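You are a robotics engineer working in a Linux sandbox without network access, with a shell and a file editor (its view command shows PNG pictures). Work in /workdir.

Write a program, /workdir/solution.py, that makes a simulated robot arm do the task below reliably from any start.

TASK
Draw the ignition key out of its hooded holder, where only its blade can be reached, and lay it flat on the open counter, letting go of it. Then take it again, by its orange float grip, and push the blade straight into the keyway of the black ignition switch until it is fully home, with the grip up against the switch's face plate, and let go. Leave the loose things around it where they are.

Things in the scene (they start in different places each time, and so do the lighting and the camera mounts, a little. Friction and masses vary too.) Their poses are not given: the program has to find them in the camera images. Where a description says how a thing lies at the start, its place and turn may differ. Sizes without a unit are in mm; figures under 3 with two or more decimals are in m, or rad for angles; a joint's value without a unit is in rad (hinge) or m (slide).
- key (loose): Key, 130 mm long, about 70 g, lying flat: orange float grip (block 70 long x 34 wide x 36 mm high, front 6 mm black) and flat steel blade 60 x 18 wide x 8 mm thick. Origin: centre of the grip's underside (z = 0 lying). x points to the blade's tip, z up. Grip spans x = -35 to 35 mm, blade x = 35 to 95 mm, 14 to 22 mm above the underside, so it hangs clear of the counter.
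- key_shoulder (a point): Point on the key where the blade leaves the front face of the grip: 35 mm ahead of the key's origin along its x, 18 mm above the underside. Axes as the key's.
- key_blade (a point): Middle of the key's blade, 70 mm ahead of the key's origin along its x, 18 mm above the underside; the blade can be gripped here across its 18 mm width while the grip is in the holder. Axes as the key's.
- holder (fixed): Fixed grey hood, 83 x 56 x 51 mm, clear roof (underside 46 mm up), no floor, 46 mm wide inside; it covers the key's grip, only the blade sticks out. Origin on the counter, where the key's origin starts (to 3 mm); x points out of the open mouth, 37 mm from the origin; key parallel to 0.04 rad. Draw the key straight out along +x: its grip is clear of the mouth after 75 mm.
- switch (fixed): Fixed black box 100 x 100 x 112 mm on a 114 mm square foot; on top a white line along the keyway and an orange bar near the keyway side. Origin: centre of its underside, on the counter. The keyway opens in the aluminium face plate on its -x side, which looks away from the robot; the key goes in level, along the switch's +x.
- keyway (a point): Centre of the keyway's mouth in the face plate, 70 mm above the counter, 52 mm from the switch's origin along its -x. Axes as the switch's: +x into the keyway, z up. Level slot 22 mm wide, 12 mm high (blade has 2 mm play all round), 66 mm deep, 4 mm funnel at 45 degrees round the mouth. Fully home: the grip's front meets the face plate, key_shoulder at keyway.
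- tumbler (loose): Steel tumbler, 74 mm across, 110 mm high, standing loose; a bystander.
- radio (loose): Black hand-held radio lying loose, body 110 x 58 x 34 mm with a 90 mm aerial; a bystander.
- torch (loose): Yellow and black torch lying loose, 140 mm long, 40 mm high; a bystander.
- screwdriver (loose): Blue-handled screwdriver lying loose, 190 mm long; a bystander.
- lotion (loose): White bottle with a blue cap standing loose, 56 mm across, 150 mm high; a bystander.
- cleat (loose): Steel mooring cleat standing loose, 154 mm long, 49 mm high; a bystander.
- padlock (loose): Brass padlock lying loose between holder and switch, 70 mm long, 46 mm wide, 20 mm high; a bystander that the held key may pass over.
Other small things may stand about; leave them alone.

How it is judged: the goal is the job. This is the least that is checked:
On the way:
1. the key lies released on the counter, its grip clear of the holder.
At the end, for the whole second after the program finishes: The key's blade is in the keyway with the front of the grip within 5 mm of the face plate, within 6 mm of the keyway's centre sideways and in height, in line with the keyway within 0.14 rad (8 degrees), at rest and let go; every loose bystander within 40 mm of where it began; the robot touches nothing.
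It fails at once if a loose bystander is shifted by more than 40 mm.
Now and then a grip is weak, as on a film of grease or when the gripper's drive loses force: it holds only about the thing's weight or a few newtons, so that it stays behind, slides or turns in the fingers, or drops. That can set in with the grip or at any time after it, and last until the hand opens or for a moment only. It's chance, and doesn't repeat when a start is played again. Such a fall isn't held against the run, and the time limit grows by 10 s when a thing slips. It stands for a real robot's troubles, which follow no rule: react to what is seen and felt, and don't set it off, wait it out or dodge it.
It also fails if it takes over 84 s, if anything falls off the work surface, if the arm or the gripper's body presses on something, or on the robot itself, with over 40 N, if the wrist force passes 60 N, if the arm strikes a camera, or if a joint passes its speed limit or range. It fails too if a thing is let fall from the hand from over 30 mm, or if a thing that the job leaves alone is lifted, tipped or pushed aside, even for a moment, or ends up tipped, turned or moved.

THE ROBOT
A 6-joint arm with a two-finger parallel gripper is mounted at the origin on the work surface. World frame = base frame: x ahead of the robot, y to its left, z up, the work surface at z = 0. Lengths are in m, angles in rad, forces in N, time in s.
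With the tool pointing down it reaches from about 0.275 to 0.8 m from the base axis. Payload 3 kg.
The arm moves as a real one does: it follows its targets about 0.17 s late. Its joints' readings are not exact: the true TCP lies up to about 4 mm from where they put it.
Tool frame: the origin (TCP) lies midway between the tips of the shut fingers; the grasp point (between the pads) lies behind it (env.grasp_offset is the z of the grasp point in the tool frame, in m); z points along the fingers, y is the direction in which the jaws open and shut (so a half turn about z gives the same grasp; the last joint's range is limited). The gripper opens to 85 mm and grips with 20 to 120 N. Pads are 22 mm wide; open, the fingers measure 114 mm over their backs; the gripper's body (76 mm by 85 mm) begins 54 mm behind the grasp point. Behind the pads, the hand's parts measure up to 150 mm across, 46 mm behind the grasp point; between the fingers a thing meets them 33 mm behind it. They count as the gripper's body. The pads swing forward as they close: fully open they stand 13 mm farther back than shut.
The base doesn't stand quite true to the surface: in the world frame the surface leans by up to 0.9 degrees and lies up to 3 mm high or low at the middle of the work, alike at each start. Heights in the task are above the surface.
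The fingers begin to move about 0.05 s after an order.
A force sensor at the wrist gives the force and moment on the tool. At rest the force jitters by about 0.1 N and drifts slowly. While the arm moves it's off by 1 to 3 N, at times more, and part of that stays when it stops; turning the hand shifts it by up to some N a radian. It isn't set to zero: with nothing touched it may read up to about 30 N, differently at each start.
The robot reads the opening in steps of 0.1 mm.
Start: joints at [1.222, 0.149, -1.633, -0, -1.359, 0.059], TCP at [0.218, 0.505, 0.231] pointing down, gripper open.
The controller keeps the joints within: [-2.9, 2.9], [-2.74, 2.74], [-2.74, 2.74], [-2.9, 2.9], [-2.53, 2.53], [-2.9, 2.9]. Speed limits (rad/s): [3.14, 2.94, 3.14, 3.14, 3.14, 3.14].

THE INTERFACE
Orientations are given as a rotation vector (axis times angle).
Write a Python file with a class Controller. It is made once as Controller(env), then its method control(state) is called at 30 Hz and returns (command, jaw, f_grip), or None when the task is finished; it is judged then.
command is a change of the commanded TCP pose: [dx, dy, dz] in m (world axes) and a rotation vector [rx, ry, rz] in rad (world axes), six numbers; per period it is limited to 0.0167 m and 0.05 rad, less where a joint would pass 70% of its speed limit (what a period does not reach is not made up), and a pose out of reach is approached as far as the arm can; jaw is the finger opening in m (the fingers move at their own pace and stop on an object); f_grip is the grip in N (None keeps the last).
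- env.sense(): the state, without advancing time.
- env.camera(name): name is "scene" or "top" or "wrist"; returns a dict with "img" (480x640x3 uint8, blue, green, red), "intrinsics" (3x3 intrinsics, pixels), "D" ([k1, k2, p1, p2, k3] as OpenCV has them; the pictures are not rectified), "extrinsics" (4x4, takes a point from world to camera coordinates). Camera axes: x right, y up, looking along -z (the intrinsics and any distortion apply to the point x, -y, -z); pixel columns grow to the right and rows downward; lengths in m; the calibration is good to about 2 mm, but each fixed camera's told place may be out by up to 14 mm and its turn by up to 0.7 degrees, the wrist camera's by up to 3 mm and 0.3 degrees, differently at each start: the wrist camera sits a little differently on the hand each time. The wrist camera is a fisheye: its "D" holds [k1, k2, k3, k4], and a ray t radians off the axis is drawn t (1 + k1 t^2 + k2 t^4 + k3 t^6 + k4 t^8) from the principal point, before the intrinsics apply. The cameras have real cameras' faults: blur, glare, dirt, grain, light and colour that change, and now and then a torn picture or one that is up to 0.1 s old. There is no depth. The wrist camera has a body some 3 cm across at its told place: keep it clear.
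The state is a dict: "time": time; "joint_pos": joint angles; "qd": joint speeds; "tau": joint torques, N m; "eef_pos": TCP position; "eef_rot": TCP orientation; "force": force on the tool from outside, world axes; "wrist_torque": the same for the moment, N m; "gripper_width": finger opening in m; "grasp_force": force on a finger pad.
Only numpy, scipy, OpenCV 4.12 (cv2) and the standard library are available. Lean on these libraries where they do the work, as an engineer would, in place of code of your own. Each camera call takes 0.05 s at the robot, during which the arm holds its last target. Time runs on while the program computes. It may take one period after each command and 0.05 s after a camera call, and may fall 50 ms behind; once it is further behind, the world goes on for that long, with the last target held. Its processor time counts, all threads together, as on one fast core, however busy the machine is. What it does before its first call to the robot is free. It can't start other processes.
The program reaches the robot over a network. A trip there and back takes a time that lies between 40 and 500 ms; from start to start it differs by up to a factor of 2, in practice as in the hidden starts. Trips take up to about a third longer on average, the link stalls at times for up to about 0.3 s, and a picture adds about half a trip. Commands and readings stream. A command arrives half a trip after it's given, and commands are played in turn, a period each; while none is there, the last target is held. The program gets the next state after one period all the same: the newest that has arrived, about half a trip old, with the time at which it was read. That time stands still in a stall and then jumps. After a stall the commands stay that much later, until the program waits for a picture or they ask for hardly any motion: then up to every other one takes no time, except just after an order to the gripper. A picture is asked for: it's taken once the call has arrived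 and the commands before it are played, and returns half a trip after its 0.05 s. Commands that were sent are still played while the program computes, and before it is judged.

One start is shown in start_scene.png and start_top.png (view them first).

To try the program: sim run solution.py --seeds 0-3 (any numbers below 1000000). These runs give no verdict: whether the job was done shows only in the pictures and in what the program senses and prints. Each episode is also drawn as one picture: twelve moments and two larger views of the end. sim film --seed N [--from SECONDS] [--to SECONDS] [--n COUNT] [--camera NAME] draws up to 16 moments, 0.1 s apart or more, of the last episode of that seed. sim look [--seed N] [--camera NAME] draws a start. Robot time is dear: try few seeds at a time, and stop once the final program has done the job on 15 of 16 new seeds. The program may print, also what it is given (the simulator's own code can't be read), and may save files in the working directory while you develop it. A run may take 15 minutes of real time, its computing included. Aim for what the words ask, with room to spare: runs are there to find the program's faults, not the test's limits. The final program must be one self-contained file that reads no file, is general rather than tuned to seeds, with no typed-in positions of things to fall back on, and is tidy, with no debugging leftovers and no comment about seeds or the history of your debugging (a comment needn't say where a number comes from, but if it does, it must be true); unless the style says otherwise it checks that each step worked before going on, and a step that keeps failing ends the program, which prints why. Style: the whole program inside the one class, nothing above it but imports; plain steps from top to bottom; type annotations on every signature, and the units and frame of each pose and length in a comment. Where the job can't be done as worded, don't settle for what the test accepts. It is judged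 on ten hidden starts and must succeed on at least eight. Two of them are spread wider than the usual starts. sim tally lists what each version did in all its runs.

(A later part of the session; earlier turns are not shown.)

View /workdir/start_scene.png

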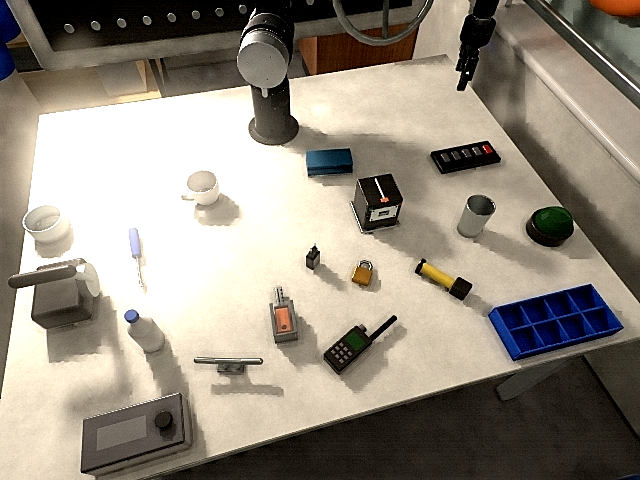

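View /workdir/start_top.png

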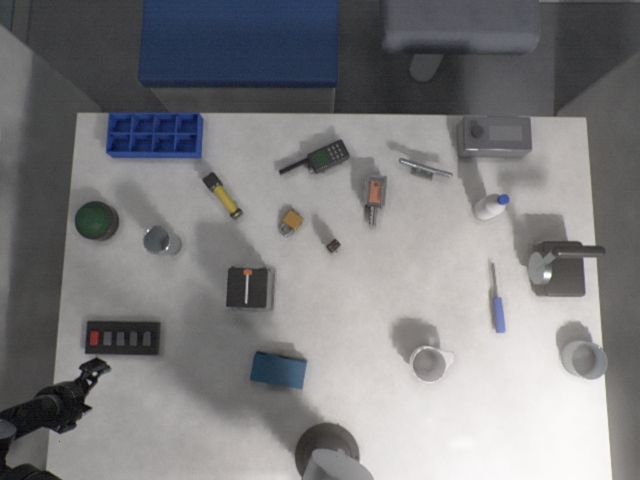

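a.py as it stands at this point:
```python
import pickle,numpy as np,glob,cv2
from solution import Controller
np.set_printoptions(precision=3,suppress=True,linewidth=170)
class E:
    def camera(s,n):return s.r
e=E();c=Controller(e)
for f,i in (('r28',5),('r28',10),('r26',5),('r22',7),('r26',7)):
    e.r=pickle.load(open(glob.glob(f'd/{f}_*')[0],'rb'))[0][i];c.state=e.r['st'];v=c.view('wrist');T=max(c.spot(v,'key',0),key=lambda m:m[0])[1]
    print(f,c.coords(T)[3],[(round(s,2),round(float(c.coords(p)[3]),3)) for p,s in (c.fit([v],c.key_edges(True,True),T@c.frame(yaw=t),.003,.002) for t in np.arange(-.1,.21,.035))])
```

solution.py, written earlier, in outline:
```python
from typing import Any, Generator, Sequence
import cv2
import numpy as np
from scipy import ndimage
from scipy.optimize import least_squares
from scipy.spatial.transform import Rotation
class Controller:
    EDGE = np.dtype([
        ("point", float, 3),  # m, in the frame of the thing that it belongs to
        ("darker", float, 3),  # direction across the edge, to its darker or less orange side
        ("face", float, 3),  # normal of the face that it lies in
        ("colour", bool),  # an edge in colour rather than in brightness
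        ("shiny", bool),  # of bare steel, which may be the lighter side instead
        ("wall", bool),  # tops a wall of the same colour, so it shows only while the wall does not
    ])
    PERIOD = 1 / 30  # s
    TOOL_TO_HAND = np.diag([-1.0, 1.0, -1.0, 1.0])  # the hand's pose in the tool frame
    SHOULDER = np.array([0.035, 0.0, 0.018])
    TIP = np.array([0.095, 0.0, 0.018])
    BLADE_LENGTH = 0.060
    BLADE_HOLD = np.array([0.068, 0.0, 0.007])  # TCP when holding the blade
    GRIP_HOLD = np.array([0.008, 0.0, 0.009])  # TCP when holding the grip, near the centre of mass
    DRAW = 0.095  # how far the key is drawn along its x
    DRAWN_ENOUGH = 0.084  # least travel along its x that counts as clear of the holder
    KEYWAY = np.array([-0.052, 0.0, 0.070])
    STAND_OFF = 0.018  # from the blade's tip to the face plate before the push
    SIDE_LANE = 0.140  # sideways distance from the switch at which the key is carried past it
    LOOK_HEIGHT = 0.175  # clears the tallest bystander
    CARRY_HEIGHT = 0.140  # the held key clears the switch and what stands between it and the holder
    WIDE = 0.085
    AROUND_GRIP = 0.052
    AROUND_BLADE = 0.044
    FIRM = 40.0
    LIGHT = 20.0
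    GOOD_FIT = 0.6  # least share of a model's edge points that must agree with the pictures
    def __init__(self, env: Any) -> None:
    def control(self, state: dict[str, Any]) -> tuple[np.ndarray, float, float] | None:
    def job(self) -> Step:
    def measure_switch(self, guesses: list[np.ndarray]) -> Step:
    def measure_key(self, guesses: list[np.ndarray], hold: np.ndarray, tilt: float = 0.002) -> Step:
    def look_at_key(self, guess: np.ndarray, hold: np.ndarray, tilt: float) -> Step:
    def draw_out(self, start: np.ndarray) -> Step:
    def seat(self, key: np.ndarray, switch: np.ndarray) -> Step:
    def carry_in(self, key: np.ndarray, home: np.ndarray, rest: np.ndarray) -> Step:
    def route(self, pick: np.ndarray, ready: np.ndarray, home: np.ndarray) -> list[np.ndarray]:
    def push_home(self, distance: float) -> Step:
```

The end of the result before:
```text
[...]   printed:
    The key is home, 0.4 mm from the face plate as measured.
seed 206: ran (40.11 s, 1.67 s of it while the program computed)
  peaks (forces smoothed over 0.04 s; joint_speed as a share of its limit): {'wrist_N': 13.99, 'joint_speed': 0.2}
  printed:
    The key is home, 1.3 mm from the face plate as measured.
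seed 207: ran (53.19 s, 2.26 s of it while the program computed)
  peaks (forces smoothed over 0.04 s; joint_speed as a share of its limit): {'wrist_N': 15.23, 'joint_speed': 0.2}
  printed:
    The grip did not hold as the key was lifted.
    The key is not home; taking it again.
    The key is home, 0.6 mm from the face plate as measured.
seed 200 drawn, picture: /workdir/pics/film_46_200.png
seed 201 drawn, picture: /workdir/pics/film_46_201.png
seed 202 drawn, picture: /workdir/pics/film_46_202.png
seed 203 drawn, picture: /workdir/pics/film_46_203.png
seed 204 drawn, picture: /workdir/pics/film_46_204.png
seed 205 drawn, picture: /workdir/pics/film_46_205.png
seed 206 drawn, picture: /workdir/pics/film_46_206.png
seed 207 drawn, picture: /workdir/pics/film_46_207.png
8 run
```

```bash
cd /workdir; sim run solution.py --seeds 208-215 | grep -v drawn; python3 - <<'E'
import cv2,numpy as np,glob
W=[];D=[]
for s in range(200,216):
    im=cv2.imread(glob.glob(f'pics/film_*_{s}.png')[-1])
    W.append(cv2.resize(im[825:1050,150:450],None,fx=1.5,fy=1.5))
    a=im[0:225,0:300].astype(np.float32);b=im[450:675,900:1200].astype(np.float32)
    g=lambda x:cv2.GaussianBlur(x.mean(2),(0,0),.6)
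    a,b=g(a),g(b);D.append(cv2.resize(np.dstack([a,a,b]).clip(0,255).astype(np.uint8)[40:215,30:290],None,fx=1.8,fy=1.8))
for n,L in (('m.png',W),('m2.png',D)): cv2.imwrite(n,cv2.convertScaleAbs(np.vstack([np.hstack(L[i:i+4]) for i in range(0,16,4)]),alpha=1.3))
E
```

View /workdir/m.png

View /workdir/m2.png

```text
seed 208: ran (40.91 s, 2.16 s of it while the program computed)
  peaks (forces smoothed over 0.04 s; joint_speed as a share of its limit): {'wrist_N': 14.9, 'joint_speed': 0.21}
  printed:
    The key is home, 0.8 mm from the face plate as measured.
seed 209: ran (41.68 s, 1.47 s of it while the program computed)
  peaks (forces smoothed over 0.04 s; joint_speed as a share of its limit): {'wrist_N': 15.37, 'joint_speed': 0.2}
  printed:
    The key is home, 0.4 mm from the face plate as measured.
seed 210: ran (42.43 s, 1.96 s of it while the program computed)
  peaks (forces smoothed over 0.04 s; joint_speed as a share of its limit): {'wrist_N': 18.78, 'joint_speed': 0.23}
  printed:
    The key is home, 0.2 mm from the face plate as measured.
seed 211: ran (44.85 s, 1.84 s of it while the program computed)
  peaks (forces smoothed over 0.04 s; joint_speed as a share of its limit): {'wrist_N': 17.94, 'joint_speed': 0.2}
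  printed:
    The key is home, 0.1 mm from the face plate as measured.
seed 212: stopped at 28.16 s: the force at the wrist passed 60 N (28.16 s, 1.76 s of it while the program computed)
  peaks (forces smoothed over 0.04 s; joint_speed as a share of its limit): {'wrist_N': 60.89, 'joint_speed': 0.23}
  printed:
    The grip did not hold as the key was lifted.
seed 213: ran (40.13 s, 2.02 s of it while the program computed)
  peaks (forces smoothed over 0.04 s; joint_speed as a share of its limit): {'wrist_N': 15.37, 'joint_speed': 0.22}
  printed:
    The key is home, 0.6 mm from the face plate as measured.
seed 214: ran (41.02 s, 1.99 s of it while the program computed)
  peaks (forces smoothed over 0.04 s; joint_speed as a share of its limit): {'wrist_N': 16.45, 'joint_speed': 0.2}
  printed:
    The key is home, 0.7 mm from the face plate as measured.
seed 215: ran (44.49 s, 1.88 s of it while the program computed)
  peaks (forces smoothed over 0.04 s; joint_speed as a share of its limit): {'wrist_N': 15.71, 'joint_speed': 0.21}
  printed:
    The key is home, 0.2 mm from the face plate as measured.
8 run
```

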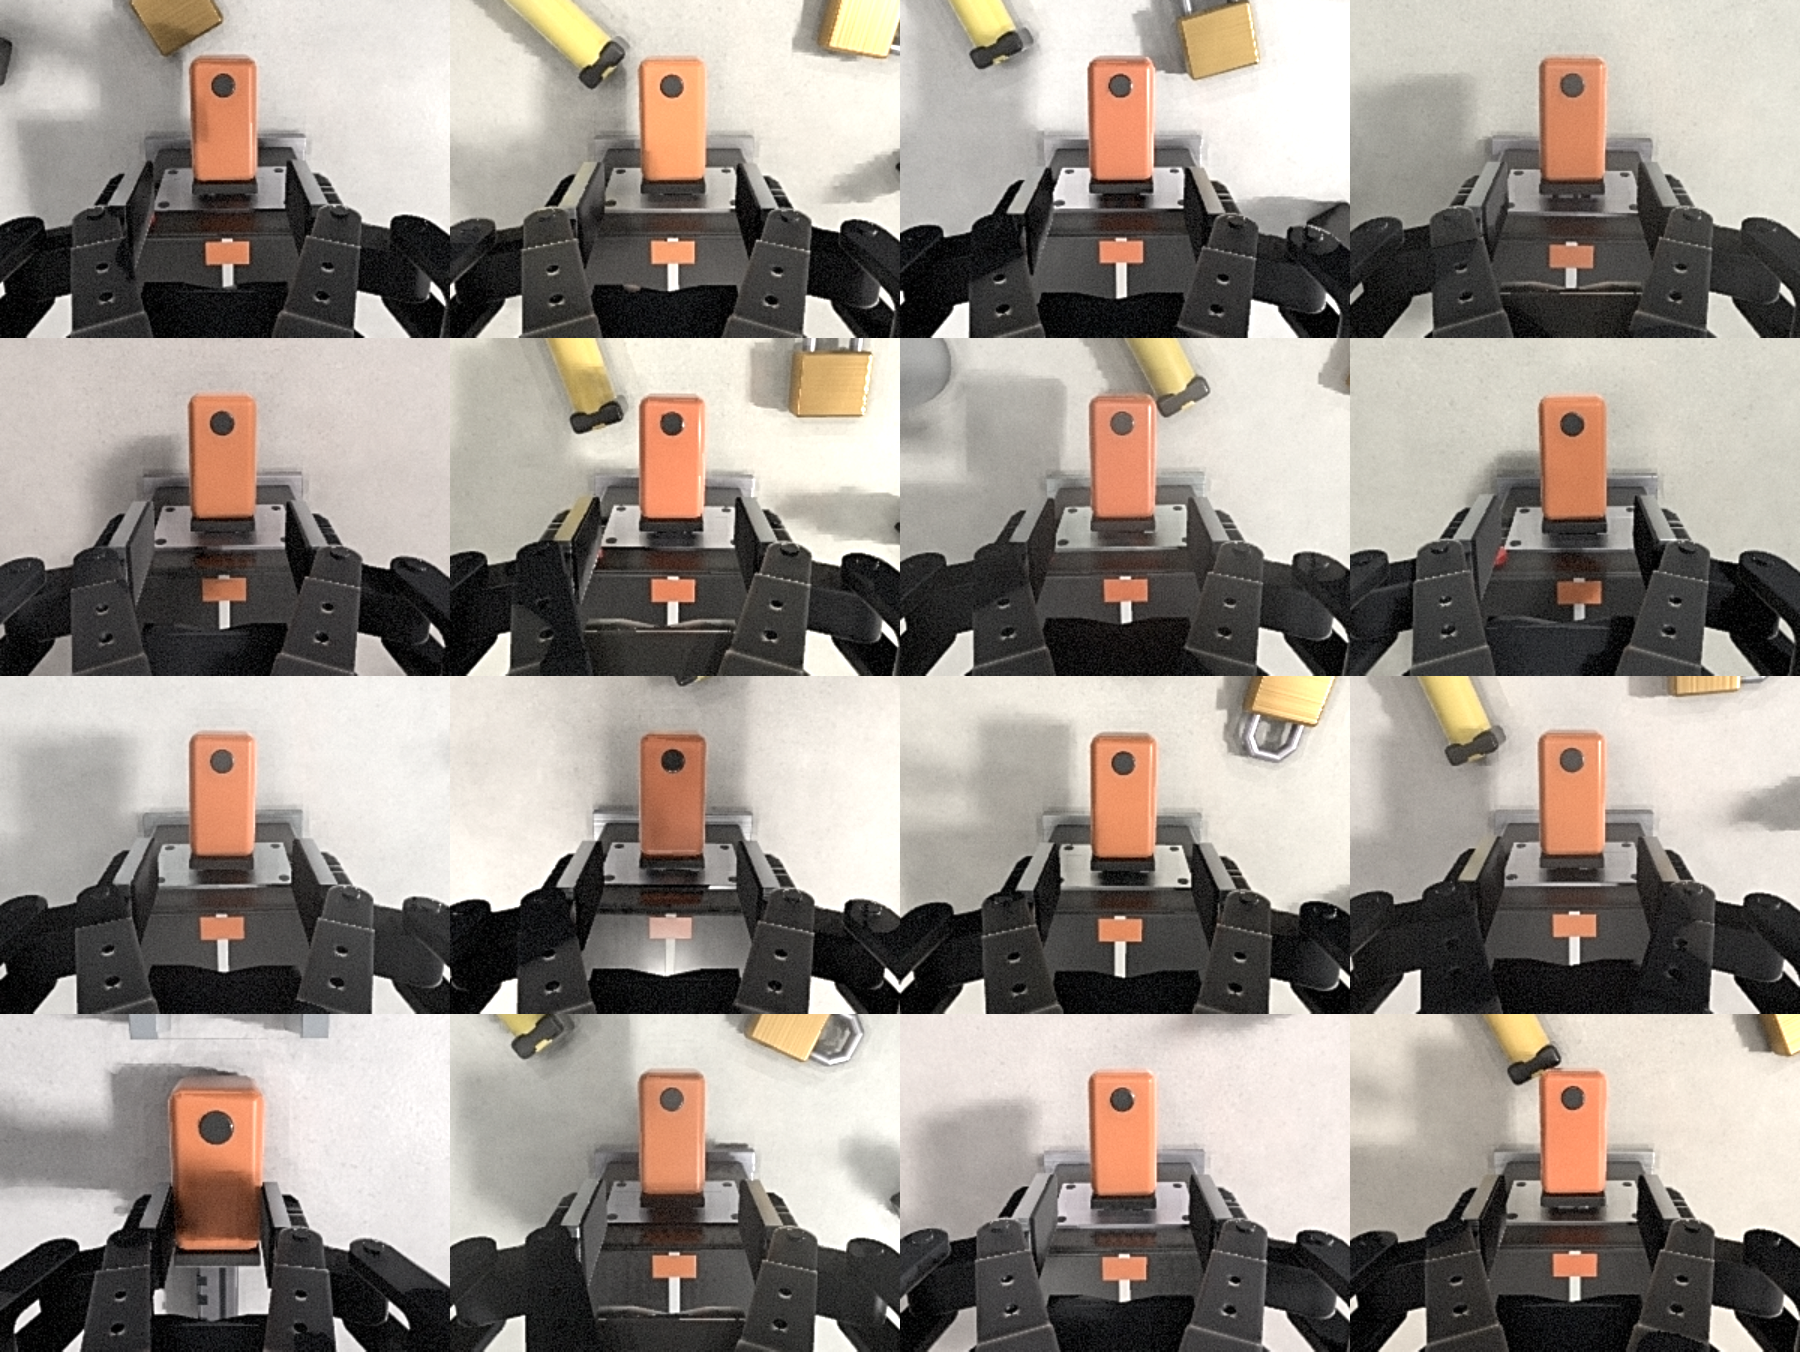

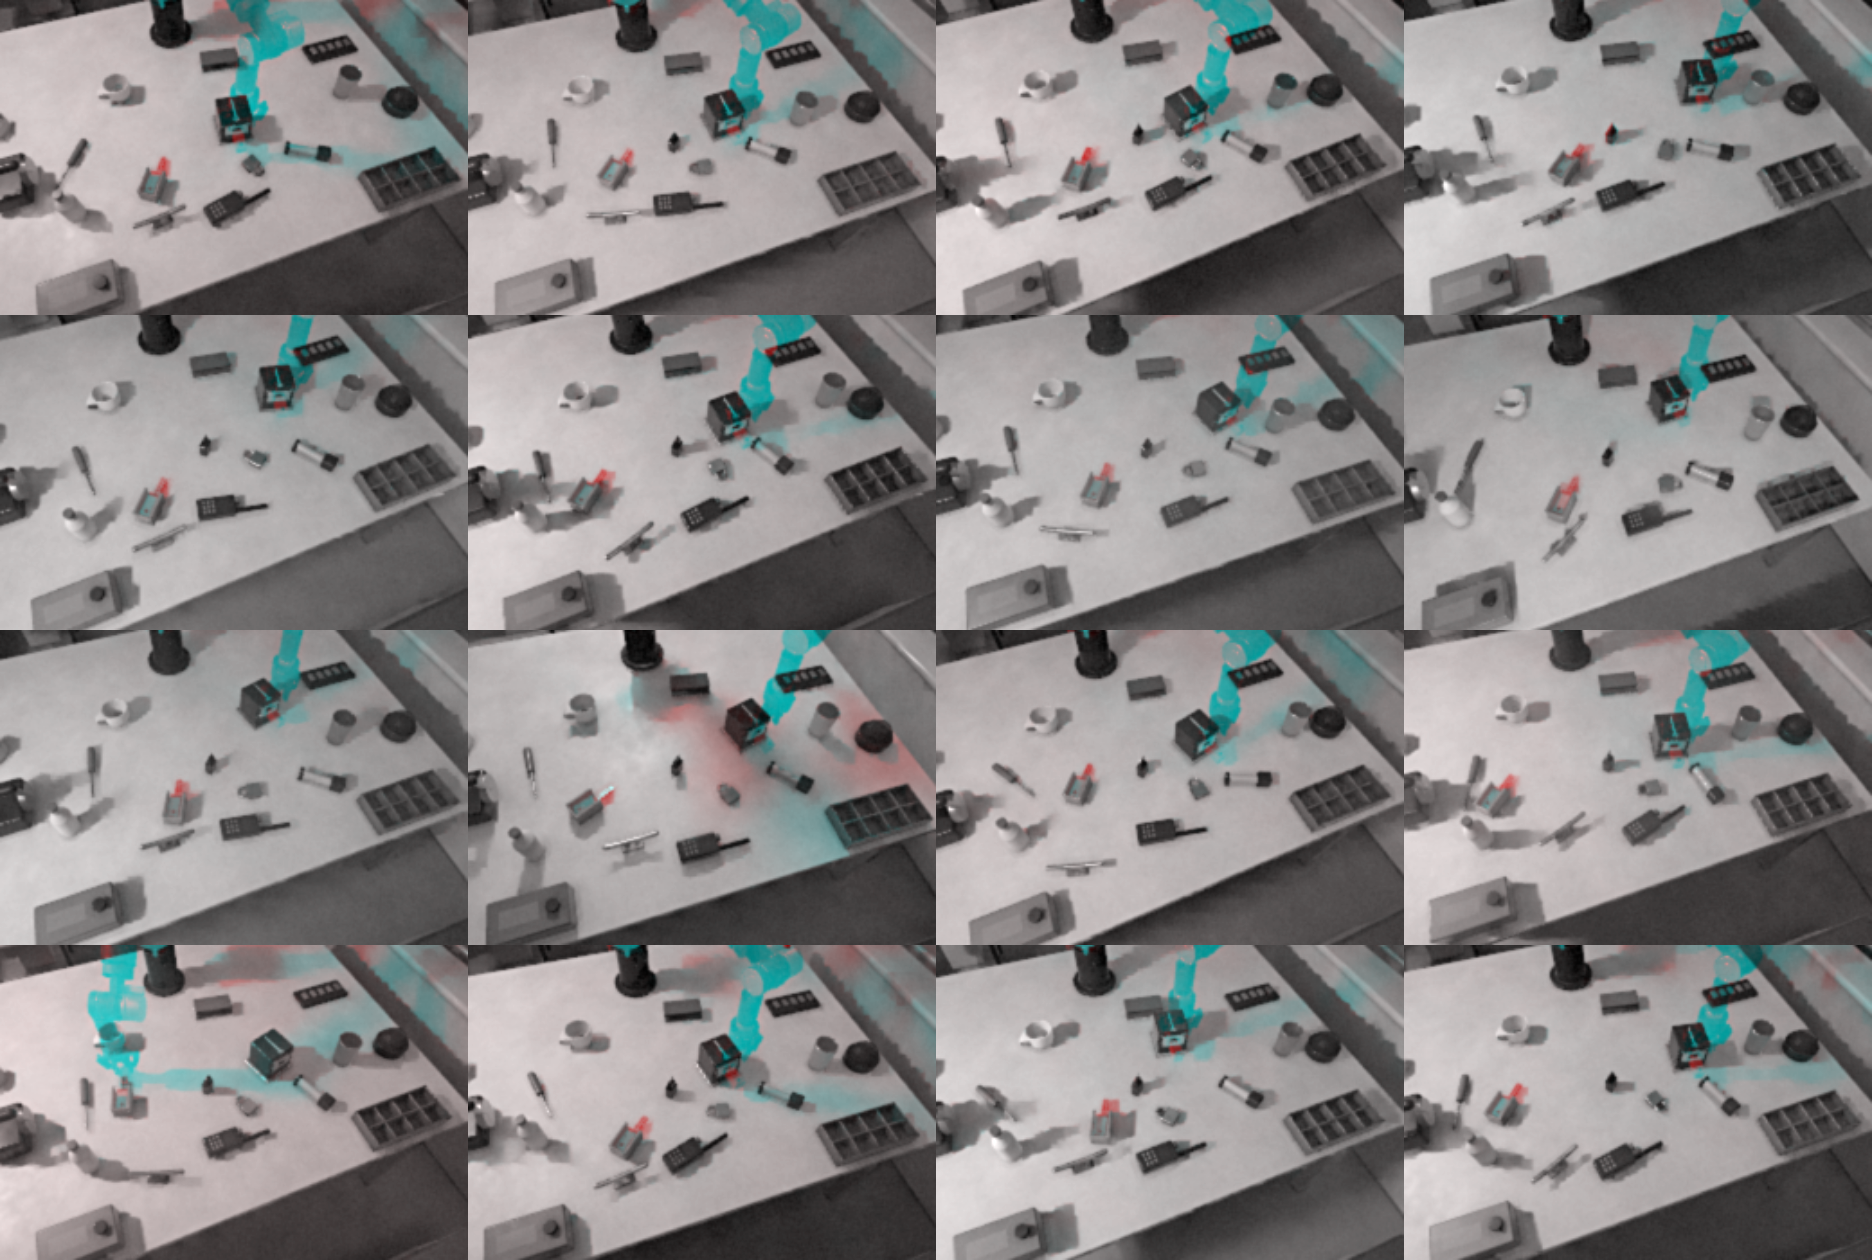

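```bash
cd /workdir; sim film --seed 203 --from 9 --to 30 --n 16 --camera top; sim film --seed 203 --from 9 --to 30 --n 16 --camera wrist; ls -t pics | head -3
```

View /workdir/pics/film_46_203.png

```text
picture: /workdir/pics/part_2_203.png
picture: /workdir/pics/part_3_203.png
part_3_203.png
part_2_203.png
film_54_215.png
```

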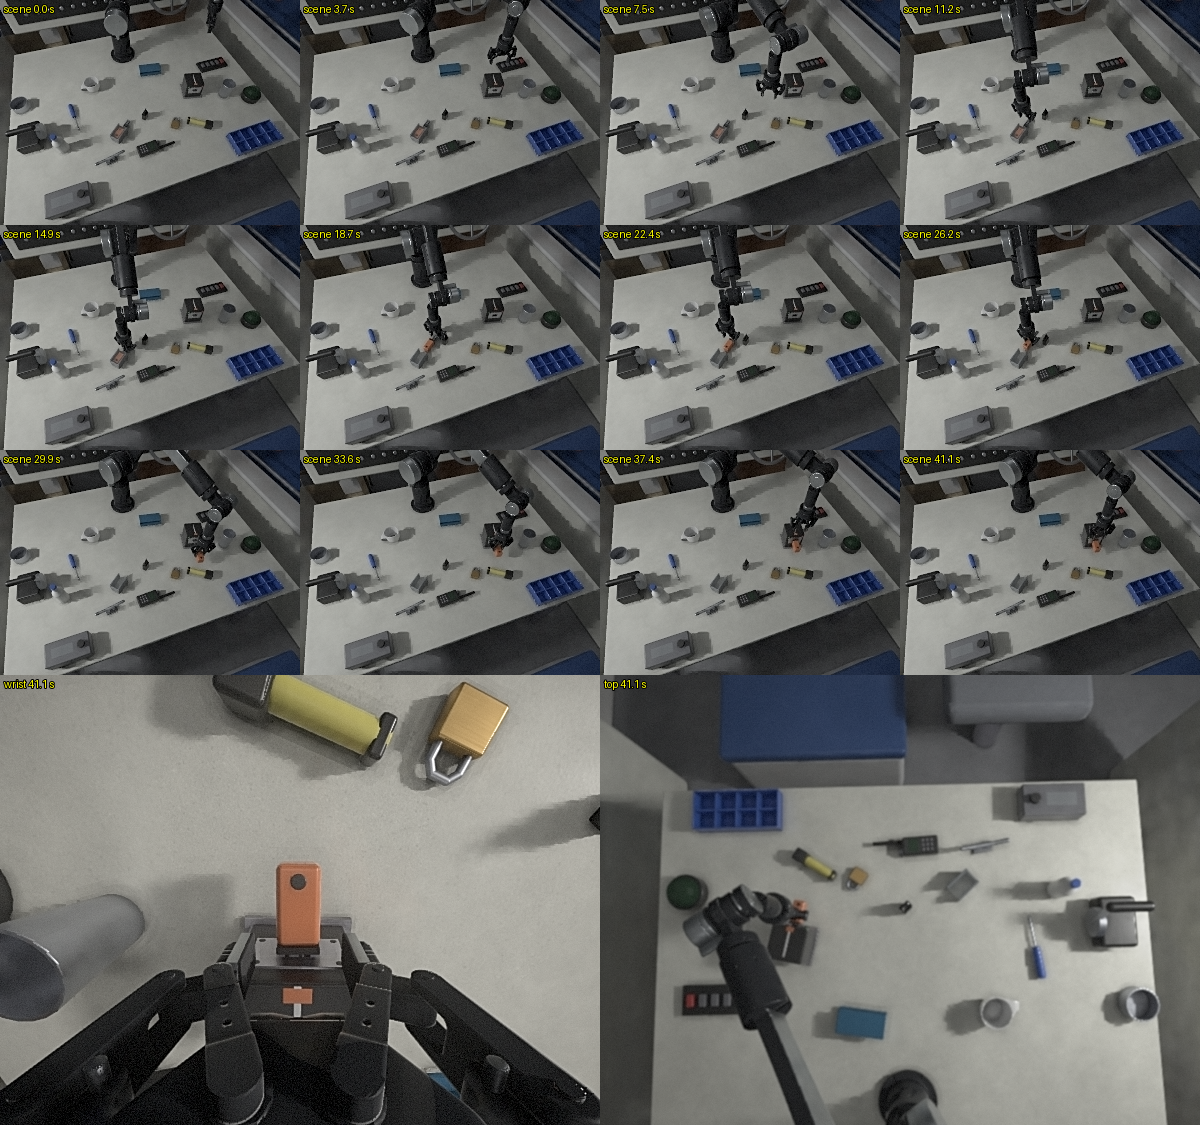

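View /workdir/pics/part_3_203.png

```bash
cd /workdir; sim film --seed 203 --from 15 --to 20 --n 12 --camera scene; python3 -c "
import cv2;print(cv2.imread('pics/part_4_203.png').shape)"
```

View /workdir/pics/part_4_203.png

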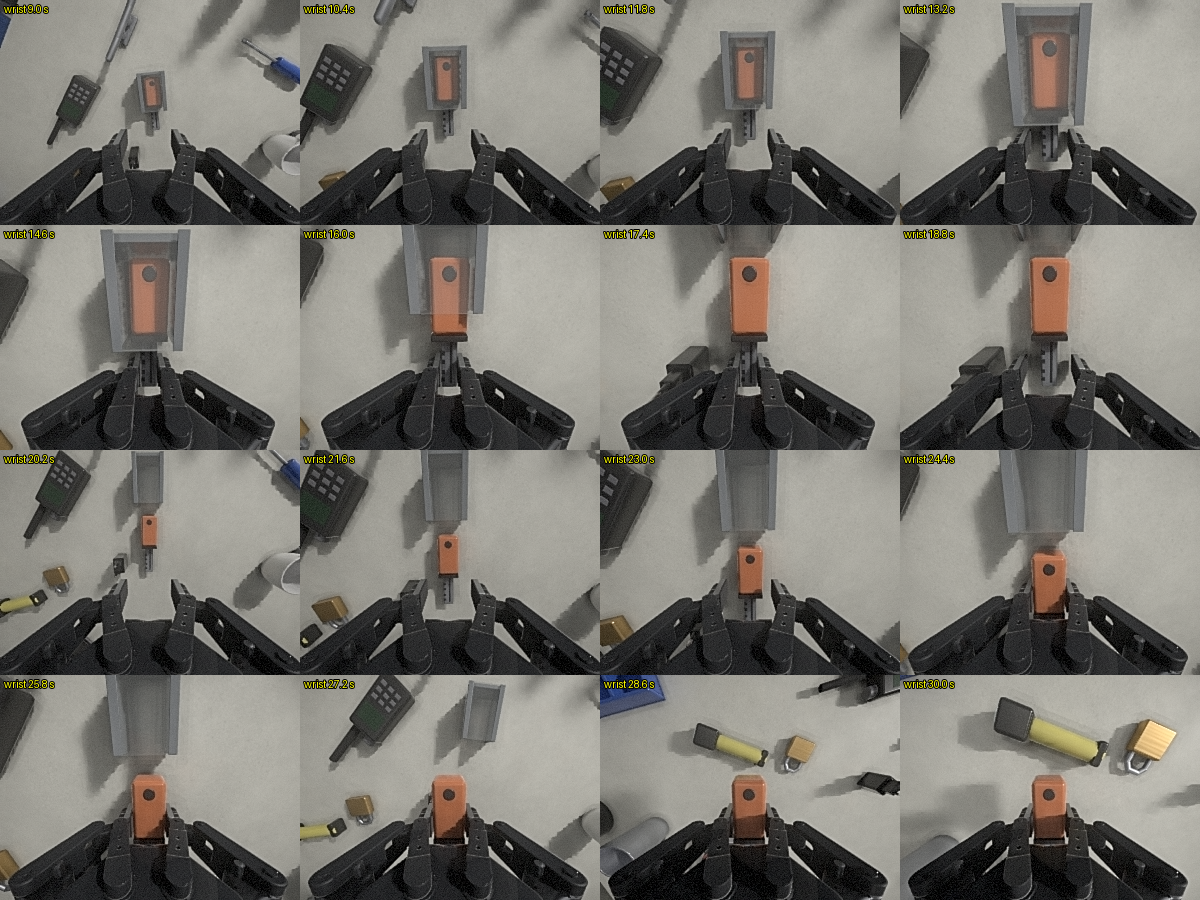

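```text
picture: /workdir/pics/part_4_203.png
(675, 1200, 3)
```

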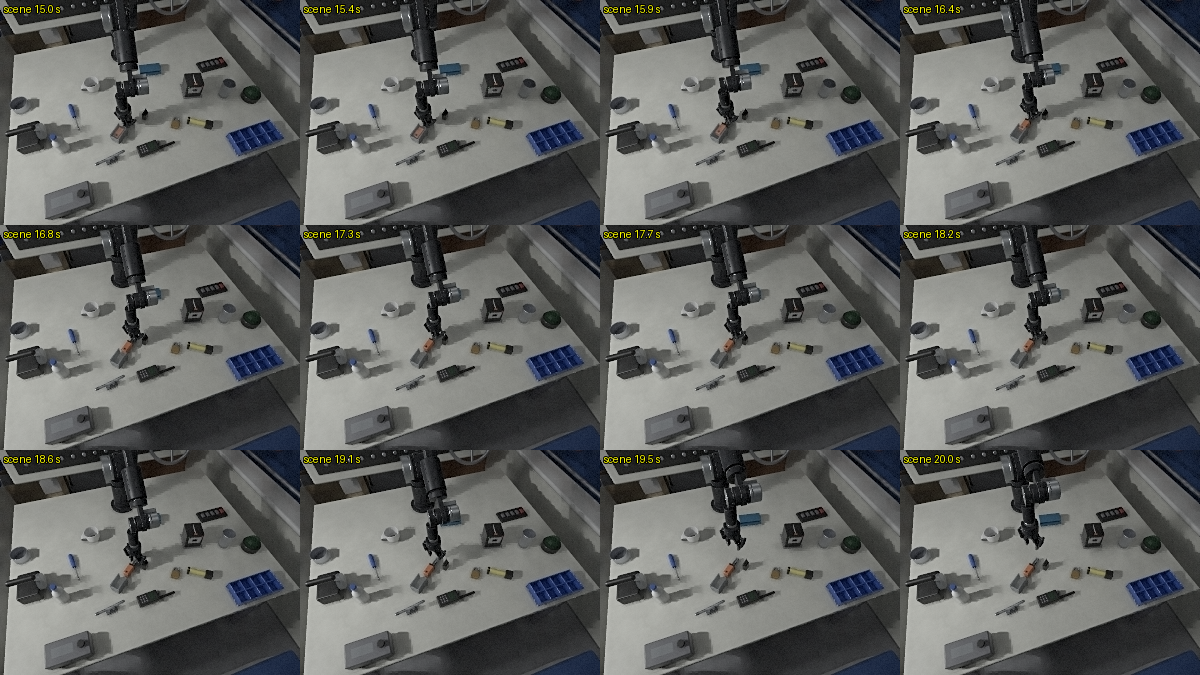

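```bash
cd /workdir; time (for s in $(seq 48 299); do p=$(sim look --seed $s --camera top | awk '{print $2}'); mv $p L/t$s.png; done); cat > a.py <<'E'
import pickle,numpy as np,glob,cv2
from solution import Controller
from multiprocessing import Pool
cv2.setNumThreads(1)
class E:
    def camera(s,n):return s.r
o=pickle.load(open('d/p0_0.pk','rb'))
def job(i):
    e=E();c=Controller(e);im=cv2.imread(f'L/t{i}.png');e.r={**o['top'],'img':im};c.state=o['st'];v=c.view('top')
    sw=c.survey([v],'switch')[0];g=[g for g in c.survey([v],'key') if c.distance(g,sw)>.09];k=g[0]
    if k[:2,0]@[-1,.8]<0:k=k@c.frame(yaw=np.pi)
    def bp(u,z):
        x=cv2.undistortPoints(np.array([[u]],float),v['K'],v['D'])[0,0];W=np.linalg.inv(v['to_camera']);d=W[:3,:3]@[*x,1];return c.frame(*(W[:3,3]+d*(z-W[2,3])/d[2]))
    n,l,st,ce=cv2.connectedComponentsWithStats((v['light']<.42).astype(np.uint8))
    t=[ce[j] for j in range(1,n) if 50<st[j,4]<260 and max(st[j,2:4])<24 and np.hypot(*(ce[j]-[328,245]))<20]
    f=im.astype(float);b=cv2.GaussianBlur((f[...,0]-f[...,2])[150:250,420:540],(0,0),2);y,x=np.unravel_index(b.argmax(),b.shape)
    return i,c.coords(k),c.coords(sw),(c.offset(bp(t[0],.055),k),c.offset(bp(t[0],.055),sw)) if t else None,c.offset(bp((x+420,y+150),.15),k)
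R=Pool(4).map(job,range(300));pickle.dump(R,open('stat.pk','wb'))
im=np.full((700,1400,3),255,np.uint8)
P=lambda p,o:(int(o-p[1]*1500),int(300+p[0]*1500))
for o_ in (350,1050):
    for g in np.arange(-.2,.26,.05):cv2.line(im,P((g,-.22),o_),P((g,.22),o_),(220,)*3);cv2.line(im,P((-.2,g),o_),P((.25,g),o_),(220,)*3)
cv2.rectangle(im,P((-.046,-.028),350),P((.037,.028),350),(0,0,0));cv2.line(im,P((0,0),350),P((.19,0),350),(0,140,255),3);cv2.rectangle(im,P((-.05,-.05),1050),P((.05,.05),1050),(0,0,0))
for i,k,s,t,l in R:
    if t:
        cv2.circle(im,P(t[0],350),3,(0,0,255),-1)
        if abs(t[1][1])<.22:cv2.circle(im,P(t[1],1050),3,(0,0,255),-1)
        if abs(t[0][1])<.1 and t[0][0]<.23:print(i,(t[0][:2]*1e3).round())
    cv2.circle(im,P(l,350),3,(255,0,0),-1)
cv2.imwrite('m.png',im);print(sum(r[3] is not None for r in R))
K=np.array([r[1] for r in R]);S=np.array([r[2] for r in R]);print(K.min(0),K.max(0),np.hypot(S[:,0],S[:,1]).max())
E
OMP_NUM_THREADS=1 python3 a.py
```

View /workdir/m.png

```text
15 [177.  26.]
33 [205. -37.]
52 [226. -53.]
59 [180. -24.]
61 [124. -94.]
63 [216. -73.]
65 [176. -83.]
87 [199.   7.]
91 [112. -85.]
96 [120. -96.]
119 [184. -96.]
120 [201. -42.]
141 [140. -57.]
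146 [207. -97.]
153 [ 95. -96.]
154 [225. -65.]
165 [148. -86.]
174 [124. -66.]
175 [175. -51.]
192 [134. -94.]
199 [171. -46.]
203 [173. -43.]
206 [186. -74.]
207 [190. -75.]
214 [150. -79.]
242 [195.  11.]
243 [114. -78.]
249 [185.  28.]
252 [186. -30.]
260 [159. -54.]
283 [148. -60.]
293 [170.  13.]
170
[ 0.46020906 -0.49291169  0.          1.57079633  0.          0.        ] [ 0.72       -0.078       0.          3.14159265  0.          0.        ] 0.6813222868655283

real	8m53.529s
user	0m7.295s
sys	0m1.897s
```

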